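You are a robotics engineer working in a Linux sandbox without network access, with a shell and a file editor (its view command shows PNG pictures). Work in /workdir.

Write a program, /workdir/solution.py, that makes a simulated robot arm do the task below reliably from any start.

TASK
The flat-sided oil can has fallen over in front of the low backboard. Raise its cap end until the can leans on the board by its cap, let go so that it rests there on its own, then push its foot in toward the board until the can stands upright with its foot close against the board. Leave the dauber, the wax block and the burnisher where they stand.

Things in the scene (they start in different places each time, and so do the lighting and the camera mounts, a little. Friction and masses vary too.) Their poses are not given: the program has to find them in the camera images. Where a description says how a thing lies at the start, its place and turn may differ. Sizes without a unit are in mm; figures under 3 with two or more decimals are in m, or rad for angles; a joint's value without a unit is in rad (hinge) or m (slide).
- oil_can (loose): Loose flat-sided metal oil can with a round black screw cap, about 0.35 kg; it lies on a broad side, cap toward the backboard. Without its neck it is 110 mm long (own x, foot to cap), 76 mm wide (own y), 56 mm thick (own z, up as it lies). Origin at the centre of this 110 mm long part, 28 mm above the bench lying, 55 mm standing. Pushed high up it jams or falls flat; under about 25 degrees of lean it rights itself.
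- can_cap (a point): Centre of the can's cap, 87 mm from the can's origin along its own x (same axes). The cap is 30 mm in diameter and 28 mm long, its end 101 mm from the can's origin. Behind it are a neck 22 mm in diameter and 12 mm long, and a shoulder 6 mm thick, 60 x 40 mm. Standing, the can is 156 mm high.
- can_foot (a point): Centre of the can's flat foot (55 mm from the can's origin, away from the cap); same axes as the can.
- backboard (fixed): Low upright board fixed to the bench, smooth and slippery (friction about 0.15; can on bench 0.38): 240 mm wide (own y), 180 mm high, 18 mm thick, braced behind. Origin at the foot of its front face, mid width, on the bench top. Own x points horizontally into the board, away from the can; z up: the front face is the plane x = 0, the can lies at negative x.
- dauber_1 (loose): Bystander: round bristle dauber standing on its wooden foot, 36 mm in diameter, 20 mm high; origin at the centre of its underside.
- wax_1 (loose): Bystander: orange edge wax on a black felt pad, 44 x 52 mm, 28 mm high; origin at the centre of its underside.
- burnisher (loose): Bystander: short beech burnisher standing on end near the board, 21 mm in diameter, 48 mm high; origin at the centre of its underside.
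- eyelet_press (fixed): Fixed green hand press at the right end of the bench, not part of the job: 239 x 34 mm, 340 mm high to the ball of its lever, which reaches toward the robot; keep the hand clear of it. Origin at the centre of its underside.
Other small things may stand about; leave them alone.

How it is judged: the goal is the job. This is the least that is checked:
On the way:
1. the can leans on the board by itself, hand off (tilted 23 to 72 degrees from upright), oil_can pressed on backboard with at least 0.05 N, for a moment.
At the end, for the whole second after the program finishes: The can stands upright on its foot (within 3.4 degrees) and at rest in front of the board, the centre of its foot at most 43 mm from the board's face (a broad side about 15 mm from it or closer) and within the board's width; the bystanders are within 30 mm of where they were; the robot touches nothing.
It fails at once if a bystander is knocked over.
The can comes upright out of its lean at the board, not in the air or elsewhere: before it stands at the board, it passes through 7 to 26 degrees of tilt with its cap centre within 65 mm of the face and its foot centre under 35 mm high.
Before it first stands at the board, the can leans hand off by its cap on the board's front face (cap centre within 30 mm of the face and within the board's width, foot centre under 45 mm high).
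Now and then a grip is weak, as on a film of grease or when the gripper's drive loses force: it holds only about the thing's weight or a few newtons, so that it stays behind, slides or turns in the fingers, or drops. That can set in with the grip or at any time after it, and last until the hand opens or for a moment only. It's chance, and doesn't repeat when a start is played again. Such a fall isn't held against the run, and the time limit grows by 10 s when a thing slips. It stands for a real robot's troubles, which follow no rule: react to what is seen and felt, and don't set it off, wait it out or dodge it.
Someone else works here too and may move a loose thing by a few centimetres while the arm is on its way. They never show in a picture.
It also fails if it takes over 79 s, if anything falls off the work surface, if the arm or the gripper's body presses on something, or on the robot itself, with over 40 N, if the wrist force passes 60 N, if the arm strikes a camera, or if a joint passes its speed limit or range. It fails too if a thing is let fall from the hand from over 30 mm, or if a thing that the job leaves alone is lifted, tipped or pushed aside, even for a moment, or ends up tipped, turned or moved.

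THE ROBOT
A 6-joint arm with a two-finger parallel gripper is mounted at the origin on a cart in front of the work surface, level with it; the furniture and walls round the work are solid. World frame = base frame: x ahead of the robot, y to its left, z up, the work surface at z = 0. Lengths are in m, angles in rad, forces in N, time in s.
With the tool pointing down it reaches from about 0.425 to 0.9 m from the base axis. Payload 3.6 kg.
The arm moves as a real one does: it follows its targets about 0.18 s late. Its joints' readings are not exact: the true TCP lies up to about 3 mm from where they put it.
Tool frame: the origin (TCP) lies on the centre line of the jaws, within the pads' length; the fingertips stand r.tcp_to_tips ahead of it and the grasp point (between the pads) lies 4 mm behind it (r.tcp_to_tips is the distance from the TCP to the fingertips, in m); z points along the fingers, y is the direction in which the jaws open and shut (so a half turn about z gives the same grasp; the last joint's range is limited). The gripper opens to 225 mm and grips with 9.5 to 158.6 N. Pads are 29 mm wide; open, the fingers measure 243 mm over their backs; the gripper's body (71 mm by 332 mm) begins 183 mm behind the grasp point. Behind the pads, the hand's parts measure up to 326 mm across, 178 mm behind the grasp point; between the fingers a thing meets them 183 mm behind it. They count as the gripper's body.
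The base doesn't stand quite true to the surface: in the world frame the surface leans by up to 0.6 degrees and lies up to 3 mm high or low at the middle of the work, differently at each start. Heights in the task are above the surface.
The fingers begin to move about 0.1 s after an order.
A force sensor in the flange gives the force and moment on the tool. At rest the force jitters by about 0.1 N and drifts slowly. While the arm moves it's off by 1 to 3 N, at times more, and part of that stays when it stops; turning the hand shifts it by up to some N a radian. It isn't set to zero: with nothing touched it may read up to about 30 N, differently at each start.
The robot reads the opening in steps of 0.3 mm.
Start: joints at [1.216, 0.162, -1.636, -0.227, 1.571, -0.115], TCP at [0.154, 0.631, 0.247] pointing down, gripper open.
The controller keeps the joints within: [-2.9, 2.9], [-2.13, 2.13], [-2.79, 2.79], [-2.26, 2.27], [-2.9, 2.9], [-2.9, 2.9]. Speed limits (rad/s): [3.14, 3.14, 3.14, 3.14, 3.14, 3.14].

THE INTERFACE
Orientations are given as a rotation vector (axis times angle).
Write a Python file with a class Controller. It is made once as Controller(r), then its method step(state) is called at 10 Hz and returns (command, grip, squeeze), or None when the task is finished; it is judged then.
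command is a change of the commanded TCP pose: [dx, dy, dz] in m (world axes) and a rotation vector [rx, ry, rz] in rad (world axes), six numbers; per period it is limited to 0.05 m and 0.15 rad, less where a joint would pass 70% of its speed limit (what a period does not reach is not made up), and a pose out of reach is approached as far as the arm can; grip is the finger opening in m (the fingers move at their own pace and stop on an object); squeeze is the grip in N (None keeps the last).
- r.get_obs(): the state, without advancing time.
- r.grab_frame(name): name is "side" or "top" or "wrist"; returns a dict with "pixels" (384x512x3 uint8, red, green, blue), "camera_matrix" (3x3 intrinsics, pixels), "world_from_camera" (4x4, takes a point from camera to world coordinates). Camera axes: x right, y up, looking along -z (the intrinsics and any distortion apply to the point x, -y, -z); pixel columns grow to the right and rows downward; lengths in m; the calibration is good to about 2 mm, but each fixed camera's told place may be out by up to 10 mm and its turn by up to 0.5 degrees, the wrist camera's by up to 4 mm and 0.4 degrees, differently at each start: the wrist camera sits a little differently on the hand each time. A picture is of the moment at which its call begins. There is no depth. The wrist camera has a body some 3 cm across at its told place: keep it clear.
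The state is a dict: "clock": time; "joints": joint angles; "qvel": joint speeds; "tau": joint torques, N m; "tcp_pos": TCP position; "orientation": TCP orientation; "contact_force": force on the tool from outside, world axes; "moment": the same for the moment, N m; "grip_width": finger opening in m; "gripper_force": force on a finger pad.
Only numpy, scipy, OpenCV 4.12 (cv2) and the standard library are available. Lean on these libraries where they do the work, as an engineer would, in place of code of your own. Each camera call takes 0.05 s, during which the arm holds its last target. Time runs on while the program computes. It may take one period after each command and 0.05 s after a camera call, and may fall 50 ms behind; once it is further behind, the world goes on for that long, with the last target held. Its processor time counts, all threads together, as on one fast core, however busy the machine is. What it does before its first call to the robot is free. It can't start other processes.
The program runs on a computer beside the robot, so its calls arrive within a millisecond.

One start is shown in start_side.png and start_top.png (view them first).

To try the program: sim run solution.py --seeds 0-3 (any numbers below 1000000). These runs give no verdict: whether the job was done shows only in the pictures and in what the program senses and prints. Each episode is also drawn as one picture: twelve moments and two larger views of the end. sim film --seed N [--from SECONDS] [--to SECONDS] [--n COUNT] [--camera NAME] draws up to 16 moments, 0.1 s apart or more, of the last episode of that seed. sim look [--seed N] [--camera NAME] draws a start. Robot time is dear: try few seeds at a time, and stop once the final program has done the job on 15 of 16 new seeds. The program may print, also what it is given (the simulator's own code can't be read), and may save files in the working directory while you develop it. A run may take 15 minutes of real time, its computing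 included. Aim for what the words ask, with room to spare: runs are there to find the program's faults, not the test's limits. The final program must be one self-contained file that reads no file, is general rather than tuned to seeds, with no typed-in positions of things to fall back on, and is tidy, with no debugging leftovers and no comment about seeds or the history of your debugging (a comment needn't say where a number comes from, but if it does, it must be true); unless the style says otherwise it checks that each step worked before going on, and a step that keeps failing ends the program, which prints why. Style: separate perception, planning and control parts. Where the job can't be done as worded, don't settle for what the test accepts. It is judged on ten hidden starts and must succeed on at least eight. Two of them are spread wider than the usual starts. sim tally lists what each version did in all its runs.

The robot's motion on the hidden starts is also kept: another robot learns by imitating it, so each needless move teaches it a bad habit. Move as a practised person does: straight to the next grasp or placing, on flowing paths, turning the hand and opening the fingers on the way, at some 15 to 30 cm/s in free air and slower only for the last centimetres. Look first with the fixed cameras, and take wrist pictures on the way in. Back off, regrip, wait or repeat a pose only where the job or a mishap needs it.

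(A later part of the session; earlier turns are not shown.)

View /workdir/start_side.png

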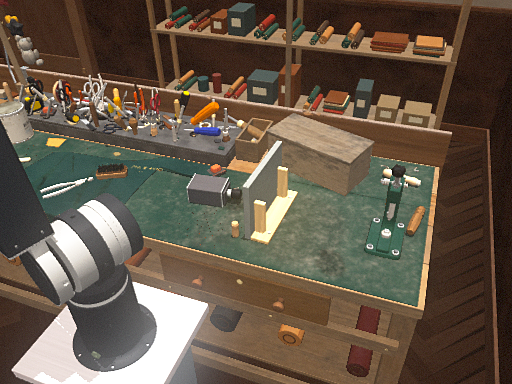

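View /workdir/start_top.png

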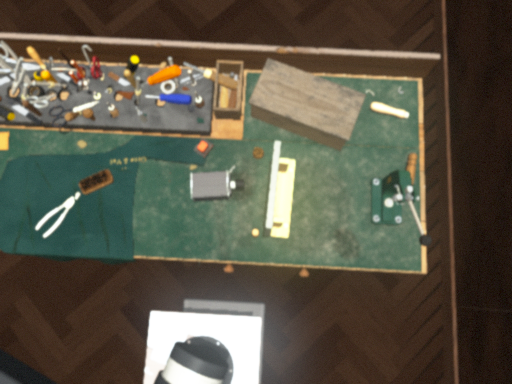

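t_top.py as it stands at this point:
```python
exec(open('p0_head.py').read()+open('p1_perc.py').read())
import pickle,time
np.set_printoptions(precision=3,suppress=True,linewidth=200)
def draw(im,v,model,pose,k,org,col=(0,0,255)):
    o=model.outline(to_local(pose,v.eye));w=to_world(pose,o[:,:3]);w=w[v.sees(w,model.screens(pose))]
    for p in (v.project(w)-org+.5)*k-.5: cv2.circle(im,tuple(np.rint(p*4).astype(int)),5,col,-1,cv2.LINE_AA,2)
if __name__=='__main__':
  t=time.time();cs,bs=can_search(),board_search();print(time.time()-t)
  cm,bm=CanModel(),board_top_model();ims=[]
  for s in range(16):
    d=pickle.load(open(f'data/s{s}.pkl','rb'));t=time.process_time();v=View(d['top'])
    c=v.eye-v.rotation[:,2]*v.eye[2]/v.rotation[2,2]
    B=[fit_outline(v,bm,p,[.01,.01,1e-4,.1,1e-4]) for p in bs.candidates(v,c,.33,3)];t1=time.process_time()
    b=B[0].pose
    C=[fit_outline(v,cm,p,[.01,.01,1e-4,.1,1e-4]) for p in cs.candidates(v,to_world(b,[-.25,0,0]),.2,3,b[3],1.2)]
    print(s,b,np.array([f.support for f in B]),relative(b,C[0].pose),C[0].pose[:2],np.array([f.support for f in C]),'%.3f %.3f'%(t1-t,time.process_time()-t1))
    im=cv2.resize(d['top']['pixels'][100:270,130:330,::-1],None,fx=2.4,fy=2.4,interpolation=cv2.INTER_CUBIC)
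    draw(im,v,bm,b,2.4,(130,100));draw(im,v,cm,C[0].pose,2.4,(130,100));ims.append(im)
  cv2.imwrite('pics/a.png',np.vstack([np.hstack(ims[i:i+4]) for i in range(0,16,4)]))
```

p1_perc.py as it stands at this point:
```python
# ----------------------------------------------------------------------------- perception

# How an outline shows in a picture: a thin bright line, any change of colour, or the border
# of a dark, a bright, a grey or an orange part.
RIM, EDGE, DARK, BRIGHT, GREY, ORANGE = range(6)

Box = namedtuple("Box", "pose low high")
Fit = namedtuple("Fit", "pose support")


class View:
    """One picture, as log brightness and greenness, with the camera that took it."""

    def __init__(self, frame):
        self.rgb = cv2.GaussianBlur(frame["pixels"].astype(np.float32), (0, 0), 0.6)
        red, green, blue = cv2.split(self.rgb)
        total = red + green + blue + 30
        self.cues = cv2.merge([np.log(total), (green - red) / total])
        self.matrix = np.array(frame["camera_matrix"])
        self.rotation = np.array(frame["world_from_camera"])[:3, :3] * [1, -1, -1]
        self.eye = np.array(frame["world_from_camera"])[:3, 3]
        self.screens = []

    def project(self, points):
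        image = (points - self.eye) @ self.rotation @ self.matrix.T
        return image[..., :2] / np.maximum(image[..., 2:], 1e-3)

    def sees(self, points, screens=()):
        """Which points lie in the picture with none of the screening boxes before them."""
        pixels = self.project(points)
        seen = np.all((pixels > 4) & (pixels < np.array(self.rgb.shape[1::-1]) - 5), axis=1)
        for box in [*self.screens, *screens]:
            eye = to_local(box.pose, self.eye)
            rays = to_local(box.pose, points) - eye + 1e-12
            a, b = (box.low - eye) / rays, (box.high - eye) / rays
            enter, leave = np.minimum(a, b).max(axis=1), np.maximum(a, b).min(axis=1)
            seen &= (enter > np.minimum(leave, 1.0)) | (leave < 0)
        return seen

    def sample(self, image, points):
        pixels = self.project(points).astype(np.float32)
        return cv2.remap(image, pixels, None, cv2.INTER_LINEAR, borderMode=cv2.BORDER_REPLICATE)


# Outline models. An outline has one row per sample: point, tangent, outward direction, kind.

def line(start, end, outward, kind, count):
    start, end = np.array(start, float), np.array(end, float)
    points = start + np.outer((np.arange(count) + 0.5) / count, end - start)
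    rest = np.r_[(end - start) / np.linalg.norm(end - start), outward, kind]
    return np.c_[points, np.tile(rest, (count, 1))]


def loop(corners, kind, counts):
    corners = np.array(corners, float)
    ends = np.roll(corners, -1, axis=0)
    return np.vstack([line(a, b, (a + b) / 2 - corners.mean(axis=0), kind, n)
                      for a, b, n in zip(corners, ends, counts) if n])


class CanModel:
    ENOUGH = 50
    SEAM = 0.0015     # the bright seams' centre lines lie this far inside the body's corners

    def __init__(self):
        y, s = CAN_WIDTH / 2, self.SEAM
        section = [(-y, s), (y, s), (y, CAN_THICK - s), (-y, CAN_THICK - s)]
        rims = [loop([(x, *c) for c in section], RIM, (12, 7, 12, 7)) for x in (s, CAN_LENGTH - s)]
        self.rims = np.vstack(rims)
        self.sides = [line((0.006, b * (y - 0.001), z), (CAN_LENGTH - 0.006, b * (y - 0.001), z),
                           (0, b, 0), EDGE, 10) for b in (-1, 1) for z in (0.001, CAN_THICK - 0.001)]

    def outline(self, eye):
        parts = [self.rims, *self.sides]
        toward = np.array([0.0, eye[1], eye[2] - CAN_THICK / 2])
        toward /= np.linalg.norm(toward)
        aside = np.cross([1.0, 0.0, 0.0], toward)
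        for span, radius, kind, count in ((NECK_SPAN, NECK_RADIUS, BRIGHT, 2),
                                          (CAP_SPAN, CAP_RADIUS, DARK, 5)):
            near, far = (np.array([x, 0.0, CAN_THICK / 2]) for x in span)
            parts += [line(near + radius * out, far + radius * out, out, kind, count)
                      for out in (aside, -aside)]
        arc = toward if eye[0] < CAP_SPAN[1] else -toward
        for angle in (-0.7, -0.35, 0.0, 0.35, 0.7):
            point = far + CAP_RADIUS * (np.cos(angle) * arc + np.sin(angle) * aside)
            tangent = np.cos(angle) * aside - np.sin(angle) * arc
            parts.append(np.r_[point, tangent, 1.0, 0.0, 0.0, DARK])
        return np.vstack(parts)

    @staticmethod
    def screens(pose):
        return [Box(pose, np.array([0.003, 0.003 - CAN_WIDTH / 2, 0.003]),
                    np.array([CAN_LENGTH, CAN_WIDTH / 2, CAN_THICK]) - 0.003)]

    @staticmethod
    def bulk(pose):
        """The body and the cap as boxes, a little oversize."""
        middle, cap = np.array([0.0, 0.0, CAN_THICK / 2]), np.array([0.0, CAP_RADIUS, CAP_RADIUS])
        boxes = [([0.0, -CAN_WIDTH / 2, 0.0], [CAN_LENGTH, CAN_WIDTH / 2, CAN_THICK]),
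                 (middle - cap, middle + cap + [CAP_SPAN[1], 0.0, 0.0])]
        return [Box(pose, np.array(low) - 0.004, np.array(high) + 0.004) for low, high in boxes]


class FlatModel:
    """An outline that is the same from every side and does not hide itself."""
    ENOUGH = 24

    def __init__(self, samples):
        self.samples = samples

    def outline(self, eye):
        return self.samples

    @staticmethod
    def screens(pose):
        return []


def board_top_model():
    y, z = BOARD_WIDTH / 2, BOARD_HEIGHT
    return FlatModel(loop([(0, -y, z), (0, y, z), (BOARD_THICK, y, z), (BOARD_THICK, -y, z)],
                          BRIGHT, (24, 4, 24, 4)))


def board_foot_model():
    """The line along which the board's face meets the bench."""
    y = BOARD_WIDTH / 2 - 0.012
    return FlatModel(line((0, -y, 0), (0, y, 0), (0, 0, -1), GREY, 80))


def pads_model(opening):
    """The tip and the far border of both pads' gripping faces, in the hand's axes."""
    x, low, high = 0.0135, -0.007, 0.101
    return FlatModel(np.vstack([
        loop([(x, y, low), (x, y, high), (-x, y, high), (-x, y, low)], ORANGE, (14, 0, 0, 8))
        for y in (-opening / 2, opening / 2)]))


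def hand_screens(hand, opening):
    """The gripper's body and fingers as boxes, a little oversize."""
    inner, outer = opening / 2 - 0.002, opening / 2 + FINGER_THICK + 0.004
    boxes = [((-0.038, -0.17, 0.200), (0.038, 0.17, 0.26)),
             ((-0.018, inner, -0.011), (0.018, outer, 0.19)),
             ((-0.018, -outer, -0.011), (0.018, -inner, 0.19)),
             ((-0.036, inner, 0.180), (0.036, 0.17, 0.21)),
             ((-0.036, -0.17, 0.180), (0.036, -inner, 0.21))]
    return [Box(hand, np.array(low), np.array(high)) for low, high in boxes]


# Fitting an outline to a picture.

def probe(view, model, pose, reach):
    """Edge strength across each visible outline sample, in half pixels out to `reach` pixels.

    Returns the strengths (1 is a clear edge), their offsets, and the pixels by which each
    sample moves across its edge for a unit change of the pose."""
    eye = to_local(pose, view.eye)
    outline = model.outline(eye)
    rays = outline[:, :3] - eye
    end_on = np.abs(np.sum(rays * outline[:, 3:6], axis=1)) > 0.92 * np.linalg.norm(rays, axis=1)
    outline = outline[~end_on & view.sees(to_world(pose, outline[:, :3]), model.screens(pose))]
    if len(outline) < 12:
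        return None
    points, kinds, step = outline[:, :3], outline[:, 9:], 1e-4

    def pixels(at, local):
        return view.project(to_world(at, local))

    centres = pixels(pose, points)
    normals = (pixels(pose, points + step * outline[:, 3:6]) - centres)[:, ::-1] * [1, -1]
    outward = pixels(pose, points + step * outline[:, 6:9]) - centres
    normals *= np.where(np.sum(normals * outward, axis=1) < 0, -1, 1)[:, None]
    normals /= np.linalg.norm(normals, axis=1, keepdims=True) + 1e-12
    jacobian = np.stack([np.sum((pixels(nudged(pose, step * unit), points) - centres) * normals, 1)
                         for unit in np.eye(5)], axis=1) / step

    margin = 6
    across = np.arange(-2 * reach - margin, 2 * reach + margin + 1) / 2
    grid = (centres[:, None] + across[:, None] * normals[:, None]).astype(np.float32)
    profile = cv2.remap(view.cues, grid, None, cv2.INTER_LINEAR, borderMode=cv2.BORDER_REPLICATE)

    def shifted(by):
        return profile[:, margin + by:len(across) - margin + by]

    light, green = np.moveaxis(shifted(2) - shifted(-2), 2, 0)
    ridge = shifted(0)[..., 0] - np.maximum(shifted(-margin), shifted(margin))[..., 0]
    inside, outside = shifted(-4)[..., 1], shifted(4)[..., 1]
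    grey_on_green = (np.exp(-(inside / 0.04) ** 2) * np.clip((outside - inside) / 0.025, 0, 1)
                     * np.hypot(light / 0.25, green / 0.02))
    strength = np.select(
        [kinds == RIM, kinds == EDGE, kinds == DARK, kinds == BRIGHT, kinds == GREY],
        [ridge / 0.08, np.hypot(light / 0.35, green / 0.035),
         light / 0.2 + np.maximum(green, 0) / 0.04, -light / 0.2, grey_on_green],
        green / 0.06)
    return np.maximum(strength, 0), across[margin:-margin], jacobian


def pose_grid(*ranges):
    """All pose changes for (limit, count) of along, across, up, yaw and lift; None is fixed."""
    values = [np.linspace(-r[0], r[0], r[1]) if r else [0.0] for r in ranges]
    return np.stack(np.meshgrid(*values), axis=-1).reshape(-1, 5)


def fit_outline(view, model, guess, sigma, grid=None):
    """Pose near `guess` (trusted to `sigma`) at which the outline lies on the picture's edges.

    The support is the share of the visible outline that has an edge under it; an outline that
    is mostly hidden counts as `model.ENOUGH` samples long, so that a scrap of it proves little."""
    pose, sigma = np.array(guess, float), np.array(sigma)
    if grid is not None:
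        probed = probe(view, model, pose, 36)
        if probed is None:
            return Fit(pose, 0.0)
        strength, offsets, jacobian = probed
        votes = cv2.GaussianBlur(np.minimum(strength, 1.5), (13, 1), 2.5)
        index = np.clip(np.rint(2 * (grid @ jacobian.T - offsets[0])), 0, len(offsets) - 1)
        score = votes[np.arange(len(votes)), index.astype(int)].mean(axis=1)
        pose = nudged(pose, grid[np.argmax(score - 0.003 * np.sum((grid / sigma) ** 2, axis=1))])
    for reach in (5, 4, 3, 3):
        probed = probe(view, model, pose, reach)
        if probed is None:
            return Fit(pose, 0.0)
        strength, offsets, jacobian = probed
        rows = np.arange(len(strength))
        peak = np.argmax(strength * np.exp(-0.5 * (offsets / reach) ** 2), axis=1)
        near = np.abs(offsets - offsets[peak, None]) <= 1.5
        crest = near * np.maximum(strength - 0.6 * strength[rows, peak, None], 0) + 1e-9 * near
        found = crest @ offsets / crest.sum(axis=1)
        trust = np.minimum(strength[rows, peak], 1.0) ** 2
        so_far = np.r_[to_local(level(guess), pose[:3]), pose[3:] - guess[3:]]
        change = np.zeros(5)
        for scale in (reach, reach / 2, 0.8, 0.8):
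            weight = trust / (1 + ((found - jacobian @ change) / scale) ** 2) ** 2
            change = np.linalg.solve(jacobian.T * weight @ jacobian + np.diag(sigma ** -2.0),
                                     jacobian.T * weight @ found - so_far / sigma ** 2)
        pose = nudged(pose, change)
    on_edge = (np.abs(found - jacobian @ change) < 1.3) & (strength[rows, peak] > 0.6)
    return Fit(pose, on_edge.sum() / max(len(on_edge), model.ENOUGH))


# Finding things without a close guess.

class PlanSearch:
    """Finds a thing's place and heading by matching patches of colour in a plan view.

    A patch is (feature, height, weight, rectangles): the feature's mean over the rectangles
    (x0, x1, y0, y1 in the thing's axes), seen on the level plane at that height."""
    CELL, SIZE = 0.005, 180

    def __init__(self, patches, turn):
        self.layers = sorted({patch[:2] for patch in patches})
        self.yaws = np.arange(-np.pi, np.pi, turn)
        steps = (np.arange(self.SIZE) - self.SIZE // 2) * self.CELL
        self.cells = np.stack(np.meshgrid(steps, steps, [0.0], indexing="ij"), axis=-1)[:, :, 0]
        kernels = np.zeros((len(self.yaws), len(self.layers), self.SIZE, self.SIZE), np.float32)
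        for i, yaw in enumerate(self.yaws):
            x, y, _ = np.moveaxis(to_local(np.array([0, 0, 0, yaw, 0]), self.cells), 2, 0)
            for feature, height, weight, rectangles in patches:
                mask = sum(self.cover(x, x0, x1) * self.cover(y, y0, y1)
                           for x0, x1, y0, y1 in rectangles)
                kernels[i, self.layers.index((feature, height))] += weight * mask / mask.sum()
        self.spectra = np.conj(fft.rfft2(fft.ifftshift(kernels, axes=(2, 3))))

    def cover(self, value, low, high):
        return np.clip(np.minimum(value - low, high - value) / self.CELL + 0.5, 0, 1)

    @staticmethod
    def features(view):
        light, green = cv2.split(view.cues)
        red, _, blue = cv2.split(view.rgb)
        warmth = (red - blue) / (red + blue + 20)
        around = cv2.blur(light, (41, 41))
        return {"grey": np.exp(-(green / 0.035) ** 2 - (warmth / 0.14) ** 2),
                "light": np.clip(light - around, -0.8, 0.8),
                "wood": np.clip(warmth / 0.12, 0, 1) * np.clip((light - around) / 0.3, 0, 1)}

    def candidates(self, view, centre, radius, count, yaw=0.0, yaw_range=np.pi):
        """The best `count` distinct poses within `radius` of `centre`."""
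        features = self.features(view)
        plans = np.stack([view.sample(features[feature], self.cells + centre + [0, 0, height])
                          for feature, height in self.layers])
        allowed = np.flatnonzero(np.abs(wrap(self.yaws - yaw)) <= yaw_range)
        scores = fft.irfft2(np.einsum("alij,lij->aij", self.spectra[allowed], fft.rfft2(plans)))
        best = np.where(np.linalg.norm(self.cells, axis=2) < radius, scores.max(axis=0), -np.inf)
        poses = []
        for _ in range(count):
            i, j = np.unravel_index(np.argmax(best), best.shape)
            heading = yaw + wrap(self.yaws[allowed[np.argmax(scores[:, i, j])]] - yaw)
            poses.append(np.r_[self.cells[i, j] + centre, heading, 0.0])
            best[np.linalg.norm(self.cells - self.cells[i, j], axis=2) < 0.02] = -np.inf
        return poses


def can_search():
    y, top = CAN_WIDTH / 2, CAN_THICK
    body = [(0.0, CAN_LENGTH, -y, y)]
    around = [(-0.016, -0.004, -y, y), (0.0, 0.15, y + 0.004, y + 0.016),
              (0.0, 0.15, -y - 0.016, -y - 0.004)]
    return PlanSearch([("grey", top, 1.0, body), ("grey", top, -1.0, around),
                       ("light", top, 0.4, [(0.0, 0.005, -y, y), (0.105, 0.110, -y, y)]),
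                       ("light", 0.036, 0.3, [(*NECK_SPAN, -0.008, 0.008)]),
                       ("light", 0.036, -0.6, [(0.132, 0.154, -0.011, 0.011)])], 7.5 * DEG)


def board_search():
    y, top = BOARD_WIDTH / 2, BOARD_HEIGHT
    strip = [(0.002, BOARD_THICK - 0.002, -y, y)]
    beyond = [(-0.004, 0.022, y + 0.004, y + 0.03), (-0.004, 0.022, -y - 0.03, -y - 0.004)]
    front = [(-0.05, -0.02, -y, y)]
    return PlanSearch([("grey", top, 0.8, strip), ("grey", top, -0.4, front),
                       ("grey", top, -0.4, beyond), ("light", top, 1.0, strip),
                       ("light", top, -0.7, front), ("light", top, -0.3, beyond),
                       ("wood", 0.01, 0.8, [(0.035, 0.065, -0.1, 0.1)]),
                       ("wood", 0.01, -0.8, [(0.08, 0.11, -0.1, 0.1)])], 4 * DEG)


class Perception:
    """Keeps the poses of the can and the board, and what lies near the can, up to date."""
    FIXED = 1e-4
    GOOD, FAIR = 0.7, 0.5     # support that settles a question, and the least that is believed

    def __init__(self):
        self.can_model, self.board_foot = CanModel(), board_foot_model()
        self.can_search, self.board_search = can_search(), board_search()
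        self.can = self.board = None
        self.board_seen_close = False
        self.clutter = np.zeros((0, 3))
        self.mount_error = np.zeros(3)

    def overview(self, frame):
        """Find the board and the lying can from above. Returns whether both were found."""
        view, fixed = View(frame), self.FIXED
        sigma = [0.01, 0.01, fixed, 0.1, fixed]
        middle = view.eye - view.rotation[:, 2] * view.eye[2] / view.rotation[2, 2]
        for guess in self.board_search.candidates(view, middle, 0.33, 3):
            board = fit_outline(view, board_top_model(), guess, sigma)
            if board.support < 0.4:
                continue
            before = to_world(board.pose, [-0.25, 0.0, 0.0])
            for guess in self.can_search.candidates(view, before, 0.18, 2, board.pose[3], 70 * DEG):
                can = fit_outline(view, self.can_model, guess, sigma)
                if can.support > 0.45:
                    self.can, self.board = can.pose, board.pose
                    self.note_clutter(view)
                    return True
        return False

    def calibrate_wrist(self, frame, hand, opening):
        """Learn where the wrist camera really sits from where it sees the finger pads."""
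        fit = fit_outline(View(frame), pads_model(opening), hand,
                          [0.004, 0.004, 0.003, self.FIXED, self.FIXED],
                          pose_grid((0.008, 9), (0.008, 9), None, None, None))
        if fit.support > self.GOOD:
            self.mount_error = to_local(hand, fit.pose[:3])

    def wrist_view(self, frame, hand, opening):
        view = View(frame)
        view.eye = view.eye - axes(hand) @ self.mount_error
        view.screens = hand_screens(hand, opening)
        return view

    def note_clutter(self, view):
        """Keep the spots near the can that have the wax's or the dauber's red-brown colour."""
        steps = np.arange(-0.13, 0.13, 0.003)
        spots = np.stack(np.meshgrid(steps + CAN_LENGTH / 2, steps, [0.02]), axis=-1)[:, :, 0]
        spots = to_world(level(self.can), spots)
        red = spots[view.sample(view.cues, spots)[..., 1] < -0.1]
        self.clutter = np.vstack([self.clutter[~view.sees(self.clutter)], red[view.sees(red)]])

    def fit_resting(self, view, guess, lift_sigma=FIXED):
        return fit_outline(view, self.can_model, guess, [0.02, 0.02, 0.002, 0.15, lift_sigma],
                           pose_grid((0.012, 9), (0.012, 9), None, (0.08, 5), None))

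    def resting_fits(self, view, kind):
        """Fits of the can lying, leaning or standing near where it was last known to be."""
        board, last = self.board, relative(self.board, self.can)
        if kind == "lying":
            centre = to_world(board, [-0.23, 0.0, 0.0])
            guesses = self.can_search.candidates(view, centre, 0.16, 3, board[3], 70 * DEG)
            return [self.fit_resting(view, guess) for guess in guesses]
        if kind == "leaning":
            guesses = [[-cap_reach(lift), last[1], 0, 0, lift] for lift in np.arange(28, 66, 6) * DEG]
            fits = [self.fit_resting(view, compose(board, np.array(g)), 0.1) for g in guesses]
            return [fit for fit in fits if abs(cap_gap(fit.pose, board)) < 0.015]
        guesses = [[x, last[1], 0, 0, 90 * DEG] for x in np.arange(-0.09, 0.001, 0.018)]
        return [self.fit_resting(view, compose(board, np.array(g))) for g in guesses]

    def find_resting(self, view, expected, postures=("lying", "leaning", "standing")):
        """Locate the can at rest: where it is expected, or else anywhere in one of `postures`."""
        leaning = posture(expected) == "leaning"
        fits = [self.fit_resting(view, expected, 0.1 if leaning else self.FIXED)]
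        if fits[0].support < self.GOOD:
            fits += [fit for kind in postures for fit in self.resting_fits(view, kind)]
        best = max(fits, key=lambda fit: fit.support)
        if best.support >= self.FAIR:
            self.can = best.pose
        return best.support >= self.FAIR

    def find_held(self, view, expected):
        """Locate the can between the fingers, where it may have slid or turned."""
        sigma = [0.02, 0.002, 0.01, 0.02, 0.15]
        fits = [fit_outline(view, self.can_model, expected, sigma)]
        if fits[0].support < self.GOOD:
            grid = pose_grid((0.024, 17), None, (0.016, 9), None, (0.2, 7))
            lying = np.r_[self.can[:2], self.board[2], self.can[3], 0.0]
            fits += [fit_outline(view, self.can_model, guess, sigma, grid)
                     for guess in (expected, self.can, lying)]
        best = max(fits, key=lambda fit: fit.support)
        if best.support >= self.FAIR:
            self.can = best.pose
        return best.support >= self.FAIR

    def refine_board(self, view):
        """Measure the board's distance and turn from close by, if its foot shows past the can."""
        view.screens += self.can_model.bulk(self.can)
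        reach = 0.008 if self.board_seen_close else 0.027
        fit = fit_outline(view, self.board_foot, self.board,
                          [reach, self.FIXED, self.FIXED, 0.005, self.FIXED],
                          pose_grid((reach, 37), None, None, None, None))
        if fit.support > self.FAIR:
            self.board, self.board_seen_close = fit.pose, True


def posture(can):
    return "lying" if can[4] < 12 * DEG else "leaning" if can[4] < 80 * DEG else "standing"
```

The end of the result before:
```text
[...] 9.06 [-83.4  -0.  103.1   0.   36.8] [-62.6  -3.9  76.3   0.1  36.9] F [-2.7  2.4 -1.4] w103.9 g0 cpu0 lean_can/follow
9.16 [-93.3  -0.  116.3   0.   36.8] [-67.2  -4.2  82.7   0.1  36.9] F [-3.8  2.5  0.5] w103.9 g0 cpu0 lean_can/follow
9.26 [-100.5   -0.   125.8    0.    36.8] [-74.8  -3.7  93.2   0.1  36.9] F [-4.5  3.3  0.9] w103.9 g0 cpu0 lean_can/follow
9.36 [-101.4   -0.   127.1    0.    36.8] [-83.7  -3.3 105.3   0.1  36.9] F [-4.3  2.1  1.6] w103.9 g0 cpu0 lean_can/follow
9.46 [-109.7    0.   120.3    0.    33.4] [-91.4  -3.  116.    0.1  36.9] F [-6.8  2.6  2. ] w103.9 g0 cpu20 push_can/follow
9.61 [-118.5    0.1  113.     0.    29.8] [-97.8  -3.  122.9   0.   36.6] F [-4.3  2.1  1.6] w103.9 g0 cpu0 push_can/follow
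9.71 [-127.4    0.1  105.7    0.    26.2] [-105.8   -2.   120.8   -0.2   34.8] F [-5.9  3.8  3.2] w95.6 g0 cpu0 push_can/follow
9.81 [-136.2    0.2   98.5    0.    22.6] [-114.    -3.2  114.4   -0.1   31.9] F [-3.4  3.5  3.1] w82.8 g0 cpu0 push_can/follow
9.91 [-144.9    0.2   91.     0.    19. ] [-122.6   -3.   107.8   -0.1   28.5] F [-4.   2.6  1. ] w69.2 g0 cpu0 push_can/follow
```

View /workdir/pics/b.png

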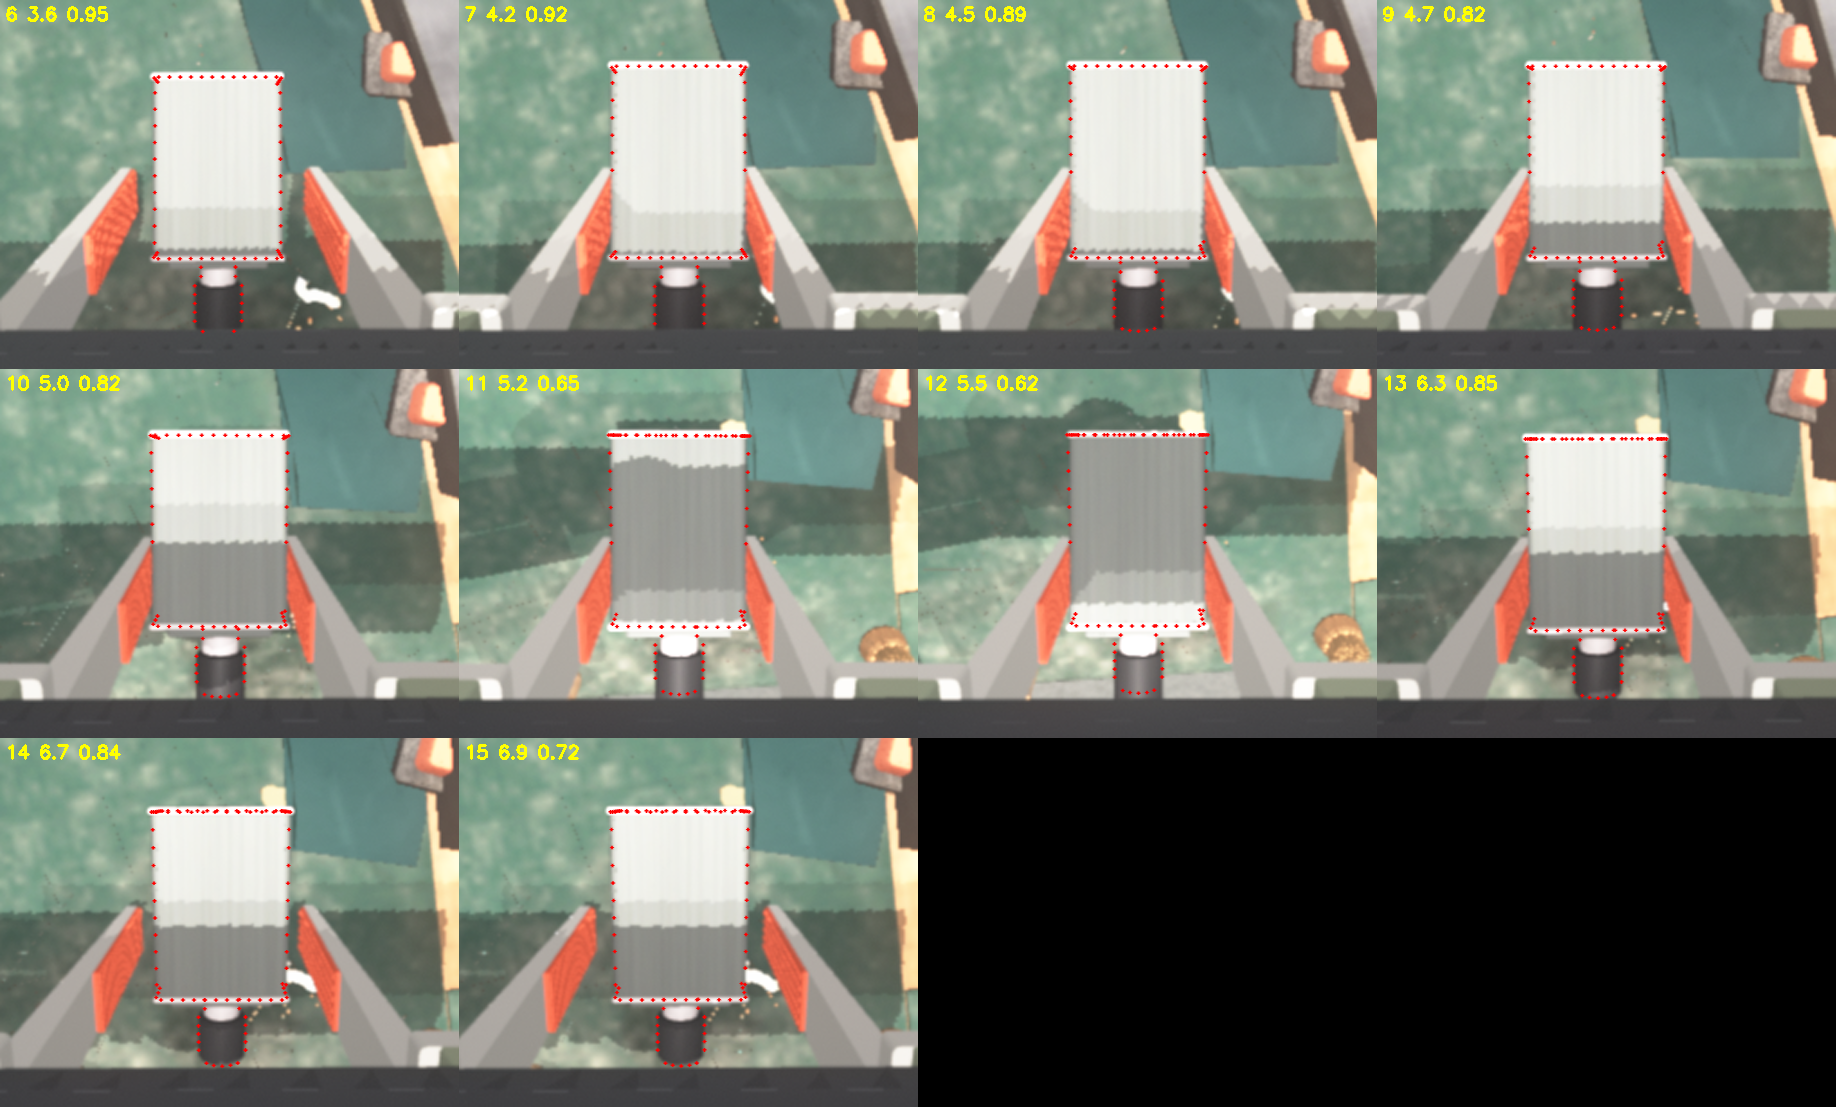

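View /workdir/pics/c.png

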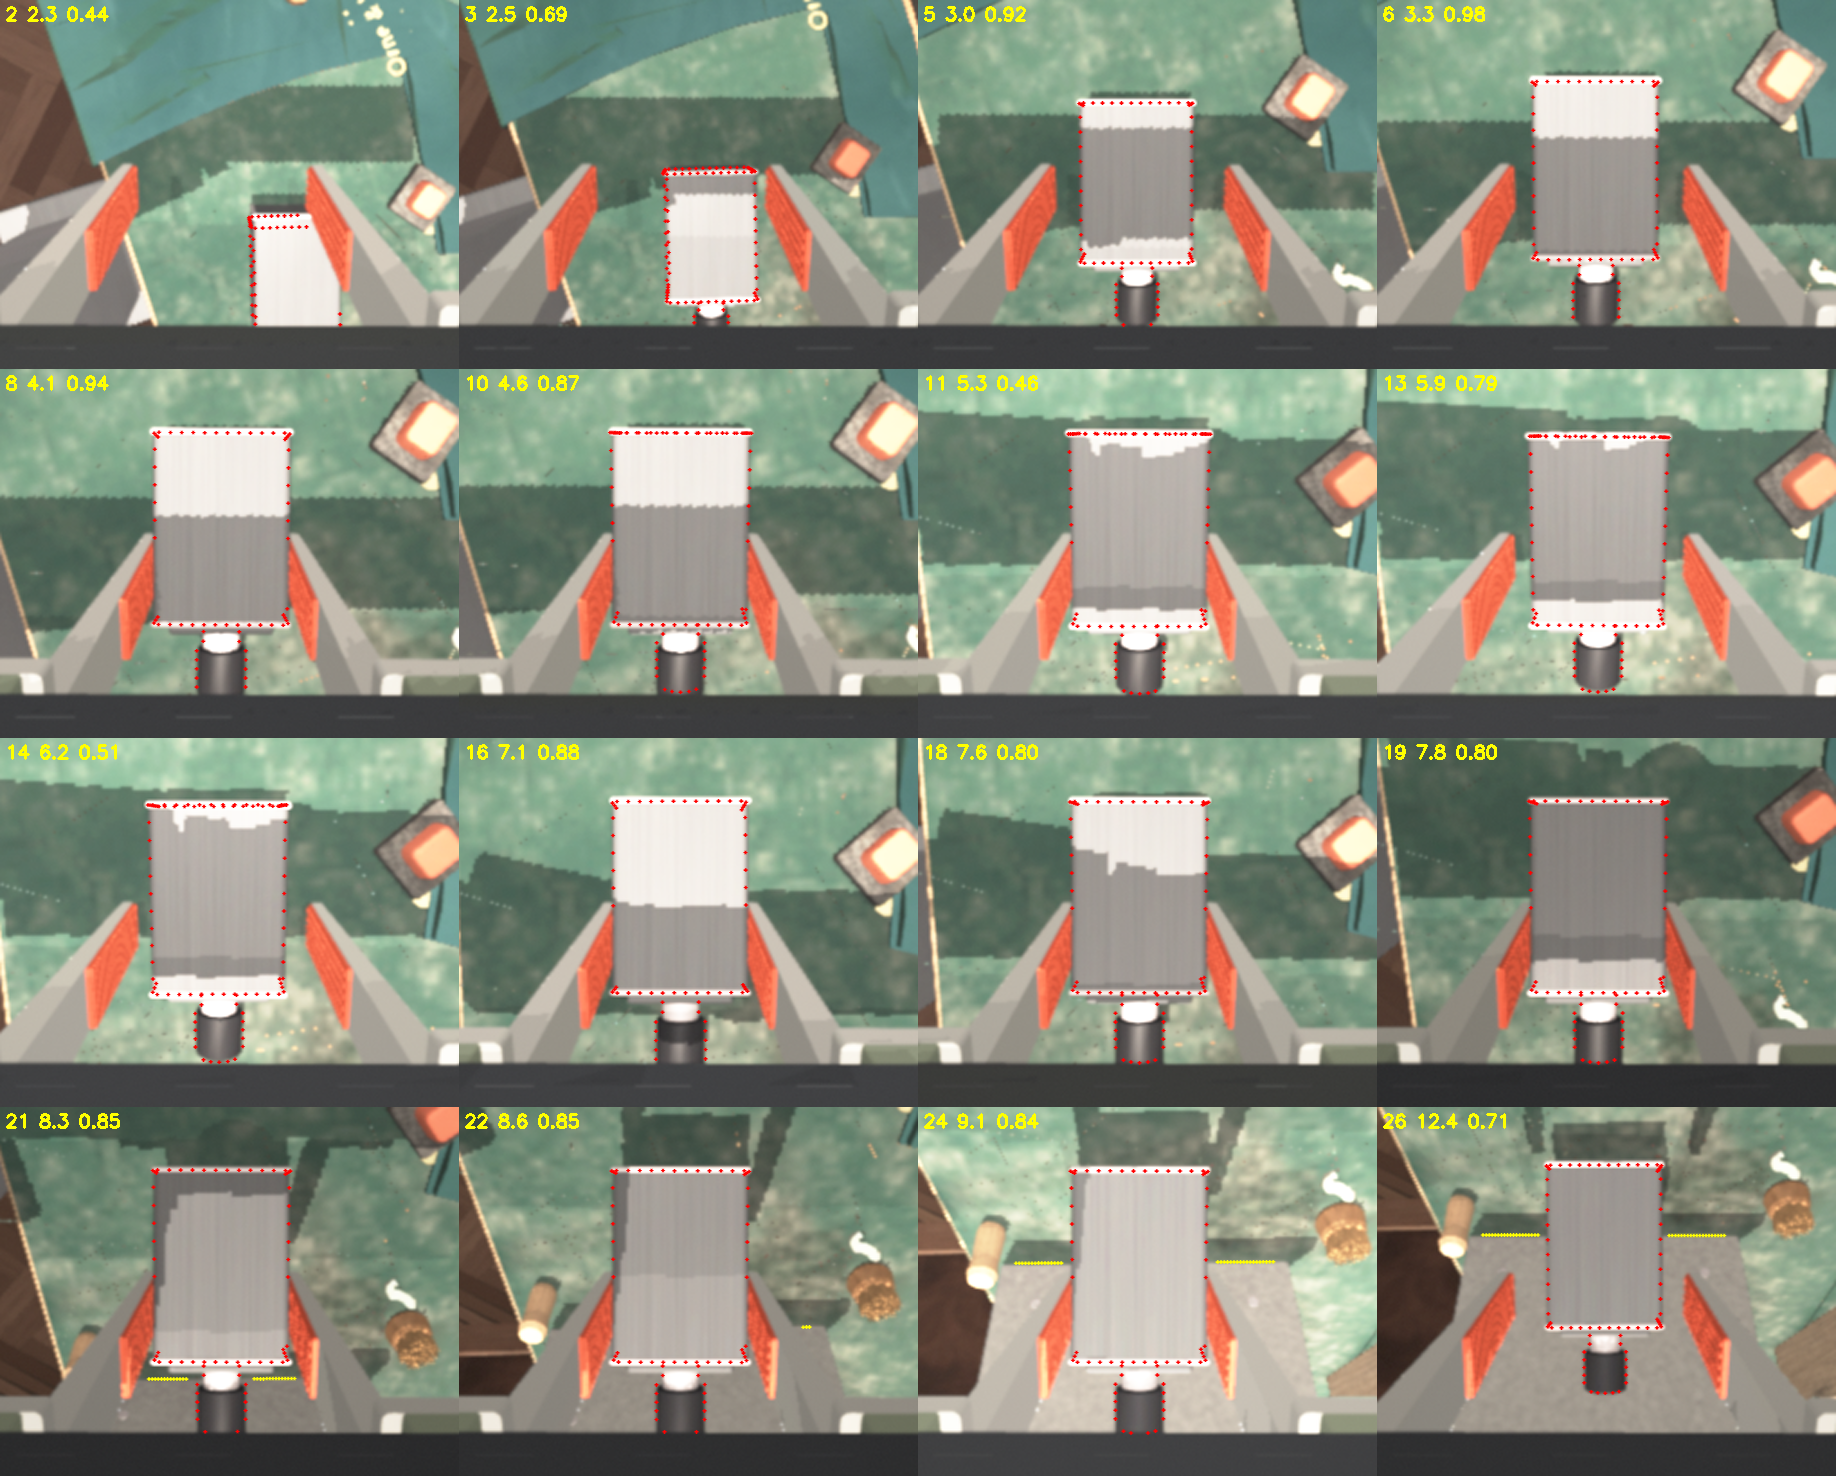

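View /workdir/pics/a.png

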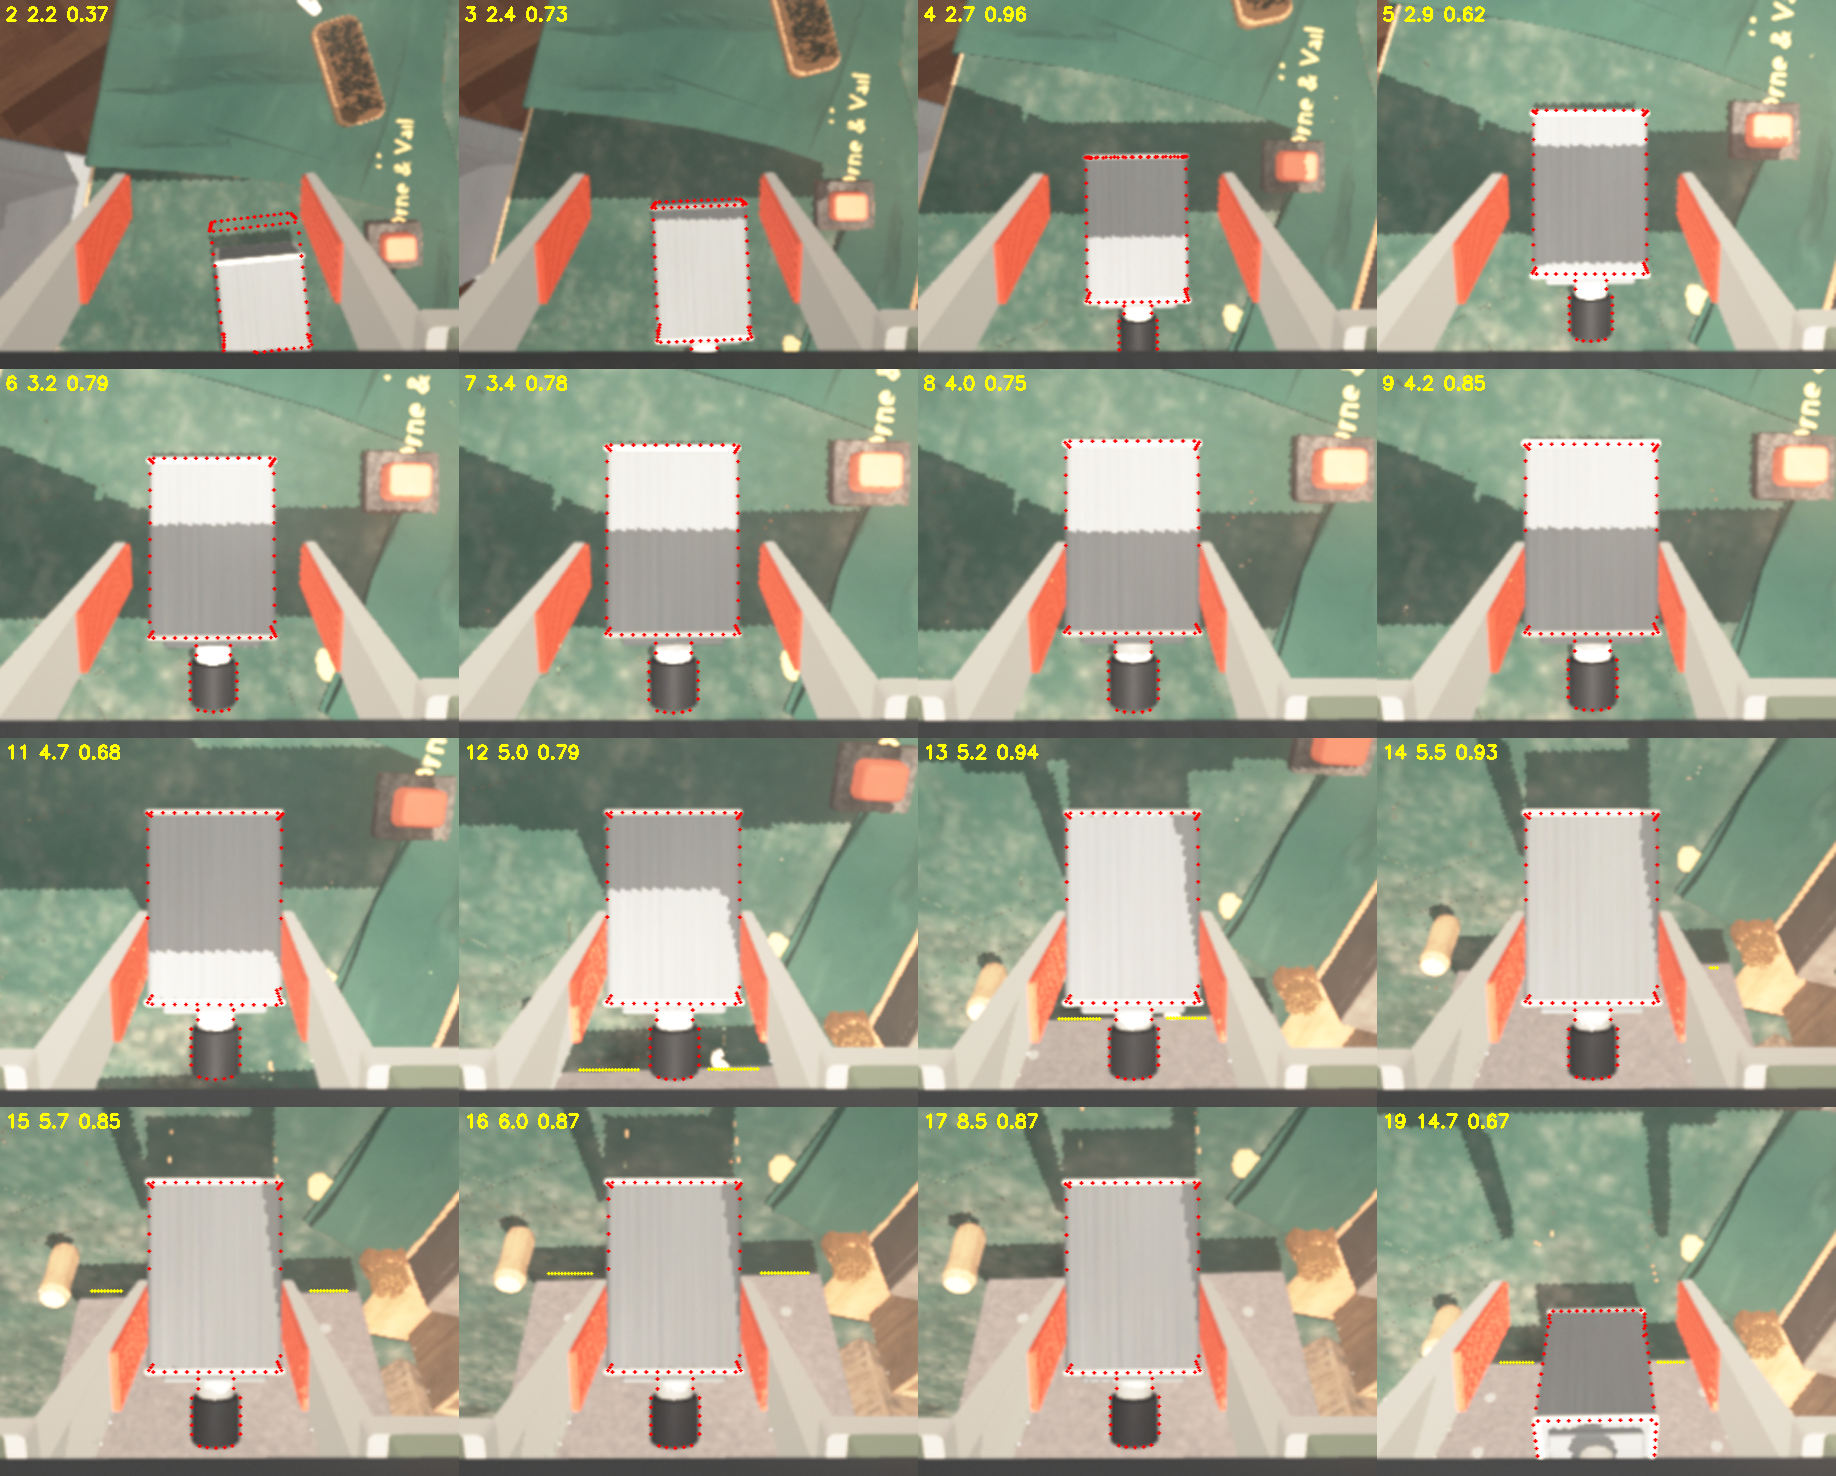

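```bash
cd /workdir; mkdir -p old; cp data/r[0-5].pkl old/; python3 - <<'E'
s=open('p1_perc.py').read()
s=s.replace("as log brightness and greenness","as brightness and greenness").replace("cv2.merge([np.log(total), (green","cv2.merge([total, (green")
s=s.replace('''        light, green = cv2.split(view.cues)
''','''        light, green = np.log(view.cues[..., 0]), view.cues[..., 1]
''')
a=s.index("class CanModel");b=s.index("        toward = np.array([0.0, eye[1]")
s=s[:a]+'''class CanModel:
    """The two bright seams, the body's long edges, and the outlines of the neck and the cap."""
    ENOUGH = 44
    SEAM_X, SEAM_Y, SEAM_Z, SIDE = 0.0015, 0.0005, 0.0015, 0.001

    def __init__(self):
        x, y, z = (0.0, CAN_LENGTH), (-CAN_WIDTH / 2, CAN_WIDTH / 2), (0.0, CAN_THICK)
        unit, sign = np.eye(3), (-1, 1)
        self.edges = []     # each with the two faces that meet in it, as (normal, point on it)

        def add(start, end, first, second, kind, count, inset):
            start, end = np.array(start), np.array(end)
            self.edges.append((line(start - inset, end - inset, first + second, kind, count),
                               np.array([first, second]), (start + end) / 2))

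        for i in (0, 1):
            for j in (0, 1):
                end, side, broad = sign[i] * unit[0], sign[j] * unit[1], sign[j] * unit[2]
                add((x[i], y[0], z[j]), (x[i], y[1], z[j]), end, broad, RIM, 12,
                    self.SEAM_X * end + self.SEAM_Z * broad)
                add((x[i], y[j], z[0]), (x[i], y[j], z[1]), end, side, RIM, 7,
                    self.SEAM_X * end + self.SEAM_Y * side)
                side = sign[i] * unit[1]
                add((0.006, y[i], z[j]), (x[1] - 0.006, y[i], z[j]), side, broad, EDGE, 10,
                    self.SIDE * (side + broad))

    def outline(self, eye):
        parts = [samples for samples, normals, middle in self.edges
                 if np.max(normals @ (eye - middle)) > 0.15 * np.linalg.norm(eye - middle)]
'''+s[b:]
a=s.index("    light, green = np.moveaxis(shifted(2)");b=s.index("    strength = np.select(")
s=s[:a]+'''    def brightening(at):
        return 2 * (shifted(at + 2) - shifted(at - 2))[..., 0] / (shifted(at + 5) + shifted(at - 5))[..., 0]

    light, green = brightening(0), (shifted(2) - shifted(-2))[..., 1]
    inside, outside = shifted(-6), shifted(6)
    ridge = 1 - np.maximum(inside, outside)[..., 0] / shifted(0)[..., 0]
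    # Beside a burnt-out face only the seam's outer flank shows.
    rim = np.where(inside[..., 0] > BURNT_OUT, -brightening(4) / 0.2, ridge / 0.06)
    grey_on_green = (np.exp(-(inside[..., 1] / 0.07) ** 4)
                     * np.clip((outside - inside)[..., 1] / 0.025, 0, 1)
                     * np.hypot(light / 0.25, green / 0.02))
'''+s[b:]
s=s.replace("[ridge / 0.08, np.hypot","[rim, np.hypot").replace("margin = 6","margin = 9")
s=s.replace("Box = namedtuple","BURNT_OUT = 735     # brightness of a face that is nearly white\n\nBox = namedtuple")
s=s.replace("((-0.038, -0.17, 0.200)","((-0.038, -0.17, 0.198)")
open('p1_perc.py','w').write(s)
E
cat > t_rep.py <<'E'
from t_top import *
import itertools,sys
exec(open('p2_plan.py').read())
np.set_printoptions(precision=1,suppress=True,linewidth=220);U=np.array([1e3,1e3,1e3,1/DEG,1/DEG])
def load(path):
    L=pickle.load(open(path,'rb'));out=[];grip=None
    for i,fr in enumerate(L['frames']):
        fs=[f for f in L['fits'] if f['frame']==i and f['model']=='CanModel']
        if fr['name']!='wrist' or not fs: continue
        v=View(fr['f']);h=hand_pose(fr['st']);v.eye=v.eye-axes(h)@fr['mount'];v.screens=hand_screens(h,fr['st']['grip_width'])
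        f=max(fs,key=lambda f:f['support'])
        out.append((i,v,h,f,fr['st']))
    return L,out
if __name__=='__main__':
  cm=CanModel()
  for s in range(6):
    L,D=load(f'old/r{s}.pkl');grip=None;print('seed',s);b=L['steps'][-1]['board']
    r=[];rb=[]
    for i,v,h,f,st in D:
        if f['by']=='fit_resting' and f['pose'][4]<.1 and grip is None:
            g=fit_outline(v,cm,f['pose'],[.02,.02,.004,.1,1e-4]);g2=fit_outline(v,cm,g.pose,[.02,.02,.01,.1,.15])
            r.append('L%.0f,%.0f/%.0f'%(g.pose[2]*1e3,g2.pose[4]/DEG,g.support*100))
            if st['grip_width']<.08: grip=grip_on(g.pose,h)
        elif f['by']=='find_held':
            e=held_can(h,grip);g=fit_outline(v,cm,e,[0.02, 0.002, 0.01, 0.02, 0.15]);d=(grip_on(g.pose,h)-grip)*U
            r.append('H%.0f,%.0f,%.0f/%.0f'%(d[0],d[2],d[4],g.support*100))
            v.screens+=cm.bulk(e);q=fit_outline(v,board_foot_model(),L['steps'][0]['board']*[1,1,0,1,1]+b*[0,0,1,0,0],[.027,1e-4,1e-4,.005,1e-4],pose_grid((.027,37),None,None,None,None))
            if q.support>0: rb.append('%.1f/%.0f'%(relative(b,q.pose)[0]*1e3,q.support*100))
        elif f['pose'][4]>.1:
            g=fit_outline(v,cm,f['pose'],[.02,.02,.002,.1,.1 if f['pose'][4]<1.4 else 1e-4]);r.append('R%s/%.0f'%((relative(b,g.pose)*U)[[0,2,4]],g.support*100))
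        elif s in(4,5): break
    print(*r);print('  ',*rb)
E
python3 t_rep.py; python3 t_top.py | cut -c1-140
```

```text
seed 0
L-1,-4/80 L-1,-5/97 L-0,-2/97 L2,-2/97 L3,-2/97 L3,-2/91 H0,-1,2/93 H0,-2,3/93 H0,-0,1/93 H0,-0,2/95 H1,-2,3/93 H-0,1,2/93 H-0,1,2/89 H-0,1,2/87 H-0,1,-0/87 R[-82.4   0.6  53.5]/78 R[-6.5  5.2 90. ]/77
   -0.2/100 1.3/62 1.6/71 2.2/68
seed 1
L4,2/45 L4,2/76 L3,-2/91 L4,-5/78 L-3,-2/97 L-3,-1/84 L-2,-1/95 H0,-0,2/95 H0,-2,3/82 H-0,-2,3/70 H-0,-2,3/77 H0,0,1/95 H-0,2,1/93 H-0,2,1/85 H-0,2,1/87 H-1,1,2/87 R[-81.4  -4.9  48.8]/75 R[ 3.8  0.1 90. ]/90
   7.3/69 0.6/50 0.7/52 0.8/51
seed 2
L-4,-1/68 L-4,-5/91 L-4,-1/95 L-4,-0/94 L-2,-0/95 L-2,-0/93 H0,-0,1/93 H0,-0,1/95 H0,-0,2/93 H0,-3,4/93 H0,-0,2/95 H0,-0,2/91 H0,-1,2/76 H-0,-0,2/82 H0,1,-1/89 R[-79.4   1.3  55. ]/90 R[-4.7  3.5 90. ]/79
   0.1/100 0.7/100 0.4/75 0.3/100 0.7/100
seed 3
L-3,-3/82 L-4,-4/90 L-4,-1/94 L-5,-1/92 L-4,-1/92 L-4,-1/93 H0,-1,2/93 H-0,2,0/93 H-0,2,0/93 H-0,1,1/91 H-1,2,0/69 H-1,3,-0/71 H-1,2,0/87 H-1,2,0/89 H-1,4,-2/89 R[-80.6  -0.2  54. ]/67 R[-5.6  5.  90. ]/80
   0.4/100 0.5/54 0.7/100 0.7/100
seed 4
L-2,-0/52 L-2,-2/83 L-1,-4/97 L-1,-5/95 L0,-4/97 L0,-5/92 H1,1,5/92 H1,1,5/92 H2,1,5/92 H1,0,4/78 H1,0,5/70 H0,0,7/92
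   1.1/46 2.9/91
seed 5
L0,5/39 L-2,-4/92 L-3,-5/95 L-1,-4/97 L2,-4/98 L-1,-5/97 L-2,-5/94 H1,-0,5/94 H1,-1,5/94 H1,-4,6/88
  
0.3922593593597412
0 [ 0.487 -0.043  0.    -1.747 -0.   ] [1.    0.964 0.964] [-0.239  0.006  0.     0.128  0.   ] [0.535 0.19 ] [0.8   0.812 0.849] 0.058 0.02
1 [ 0.549 -0.045  0.    -1.232  0.   ] [0.661 0.571 0.643] [-0.256 -0.002 -0.    -0.052  0.   ] [0.462 0.196] [0.986 0.932 0.986] 0.048 0.02
2 [ 0.493 -0.11   0.    -1.703  0.   ] [1. 1. 1.] [-0.244  0.022  0.    -0.264  0.   ] [0.547 0.128] [0.72  0.693 0.68 ] 0.047 0.029
3 [ 0.495 -0.18   0.    -1.43   0.   ] [0.679 0.679 0.589] [-0.259  0.011 -0.    -0.217 -0.   ] [0.469 0.078] [0.841 0.81  0.81 ] 0.045 0.02
4 [ 0.519 -0.125 -0.    -1.716  0.   ] [0.964 0.786 0.446] [-0.24   0.008 -0.    -0.221  0.   ] [0.562 0.111] [0.68  0.794 0.68 ] 0.042 0.02
5 [ 0.445 -0.13  -0.    -1.604  0.   ] [0.696 0.696 0.518] [-0.263  0.008 -0.    -0.25   0.   ] [0.462 0.133] [0.827 0.733 0.905] 0.047 0.02
6 [ 0.515 -0.249  0.    -1.542  0.   ] [0.768 0.768 0.625] [-0.231  0.008 -0.    -0.099 -0.   ] [ 0.516 -0.018] [0.836 0.822 0.712] 0.051 0.
7 [ 0.512 -0.083  0.    -1.624  0.   ] [0.982 1.    0.786] [-0.256  0.004 -0.     0.183  0.   ] [0.529 0.173] [0.986 0.986 0.973] 0.047 0.02
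8 [ 0.518 -0.077  0.    -1.322  0.   ] [0.982 0.982 0.768] [-0.234  0.003 -0.    -0.097  0.   ] [0.463 0.15 ] [0.932 0.973 0.918] 0.049 0.02
9 [ 0.559 -0.161 -0.    -1.328  0.   ] [0.75  0.75  0.607] [-0.238 -0.002 -0.     0.248 -0.   ] [0.5  0.07] [0.849 0.863 0.438] 0.046 0.025
10 [ 0.482 -0.056  0.    -1.673  0.   ] [1. 1. 1.] [-0.249 -0.023 -0.     0.206  0.   ] [0.484 0.194] [0.932 0.959 0.904] 0.049 0.027
11 [ 0.478 -0.133  0.    -1.736  0.   ] [1.    0.821 1.   ] [-0.257  0.023 -0.    -0.211  0.   ] [0.543 0.117] [0.693 0.693 0.64 ] 0.047 0.0
12 [ 0.461 -0.127  0.    -1.66   0.   ] [0.696 0.696 0.696] [-0.252  0.009 -0.    -0.255  0.   ] [0.493 0.123] [0.707 0.857 0.707] 0.052 0.0
13 [ 0.488 -0.177  0.    -1.611  0.   ] [0.696 0.571 0.696] [-0.26   0.031 -0.    -0.309  0.   ] [0.529 0.082] [0.873 0.857 0.857] 0.045 0.0
14 [ 0.53  -0.156  0.    -1.274  0.   ] [0.661 0.5   0.589] [-0.241 -0.005 -0.     0.128 -0.   ] [0.454 0.073] [0.918 0.89  0.918] 0.054 0.0
15 [ 0.451 -0.011  0.    -1.725 -0.   ] [1.    1.    0.786] [-0.248 -0.004 -0.    -0.112  0.   ] [0.485 0.235] [0.72  0.707 0.72 ] 0.049 0.0
```

```bash
cd /workdir; cat > t_cal.py <<'E'
from t_rep import *
from scipy.optimize import least_squares
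cm=CanModel();rows=[]
def feats(o):
    p=o[:,:3];k=o[:,9];A=np.zeros((len(o),8,3));sy=np.sign(p[:,1]);sz=np.sign(p[:,2]-.028)
    rim=k==RIM;hor=np.abs(o[:,4])>.9
    A[rim&(p[:,0]<.05),0,0]=1;A[rim&(p[:,0]>.05),1,0]=1
    A[rim&~hor,2,1]=sy[rim&~hor];A[rim&hor,3,2]=sz[rim&hor]
    e=k==EDGE;A[e,4,1]=sy[e]
    c=(k==DARK)&(o[:,6]<.5);A[c,5]=o[c,6:9];c=(k==DARK)&(o[:,6]>.5);A[c,6,0]=1
    c=k==BRIGHT;A[c,7]=o[c,6:9];return A
for s in range(6):
    L,D=load(f'old/r{s}.pkl');held=False
    for i,v,h,f,st in D:
        if f['by']=='find_held':held=True;continue
        if f['support']<.66 or (held and f['pose'][4]<.1):continue
        lean=.1<f['pose'][4]<1.4
        g=fit_outline(v,cm,f['pose'],[.02,.02,.004,.1,.1 if lean else 1e-4]).pose
        eye=to_local(g,v.eye);o=cm.outline(eye);r=o[:,:3]-eye
        o=o[~(np.abs((r*o[:,3:6]).sum(1))>.92*np.linalg.norm(r,axis=1))&v.sees(to_world(g,o[:,:3]),cm.screens(g))]
        S,off,J=probe(v,cm,g,3);pk=np.argmax(S*np.exp(-.5*(off/3)**2),1);n=np.arange(len(S))
        near=np.abs(off-off[pk,None])<=1.5;cr=near*np.maximum(S-.6*S[n,pk,None],0)+1e-9*near;found=cr@off/cr.sum(1);w=np.minimum(S[n,pk],1)
        A=np.einsum('nki,ni->nk',feats(o)@(axes(g).T@axes(level(g))),J[:,:3])
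        rows.append((s,g,found,J,A,w,lean))
N=len(rows)
def res(x):
    out=[];P=x[:8]*1e-3;Z=x[8:14]*1e-3
    for i,(s,g,found,J,A,w,lean) in enumerate(rows):
        d=x[14+5*i:19+5*i]*1e-3;out+=[w*(found-J@d-A@P),[(g[2]+d[2]-Z[s])*1e3*(3 if g[4]<.1 else 1),d[4]*(1 if lean else 1e3)]]
    return np.concatenate(out)
r=least_squares(res,np.zeros(14+5*N),loss='soft_l1',f_scale=.4)
np.set_printoptions(precision=2);print('footx shx rimy rimz side capr capend neck',r.x[:8],'z',r.x[8:14],np.std(r.fun))
E
python3 t_cal.py
```

```text
footx shx rimy rimz side capr capend neck [ 2.28  0.84 -1.03  0.71  0.38 -0.57  0.07 -0.26] z [ 5.45  0.63  0.13 -1.25  2.81  1.74] 0.4138664159428553
```

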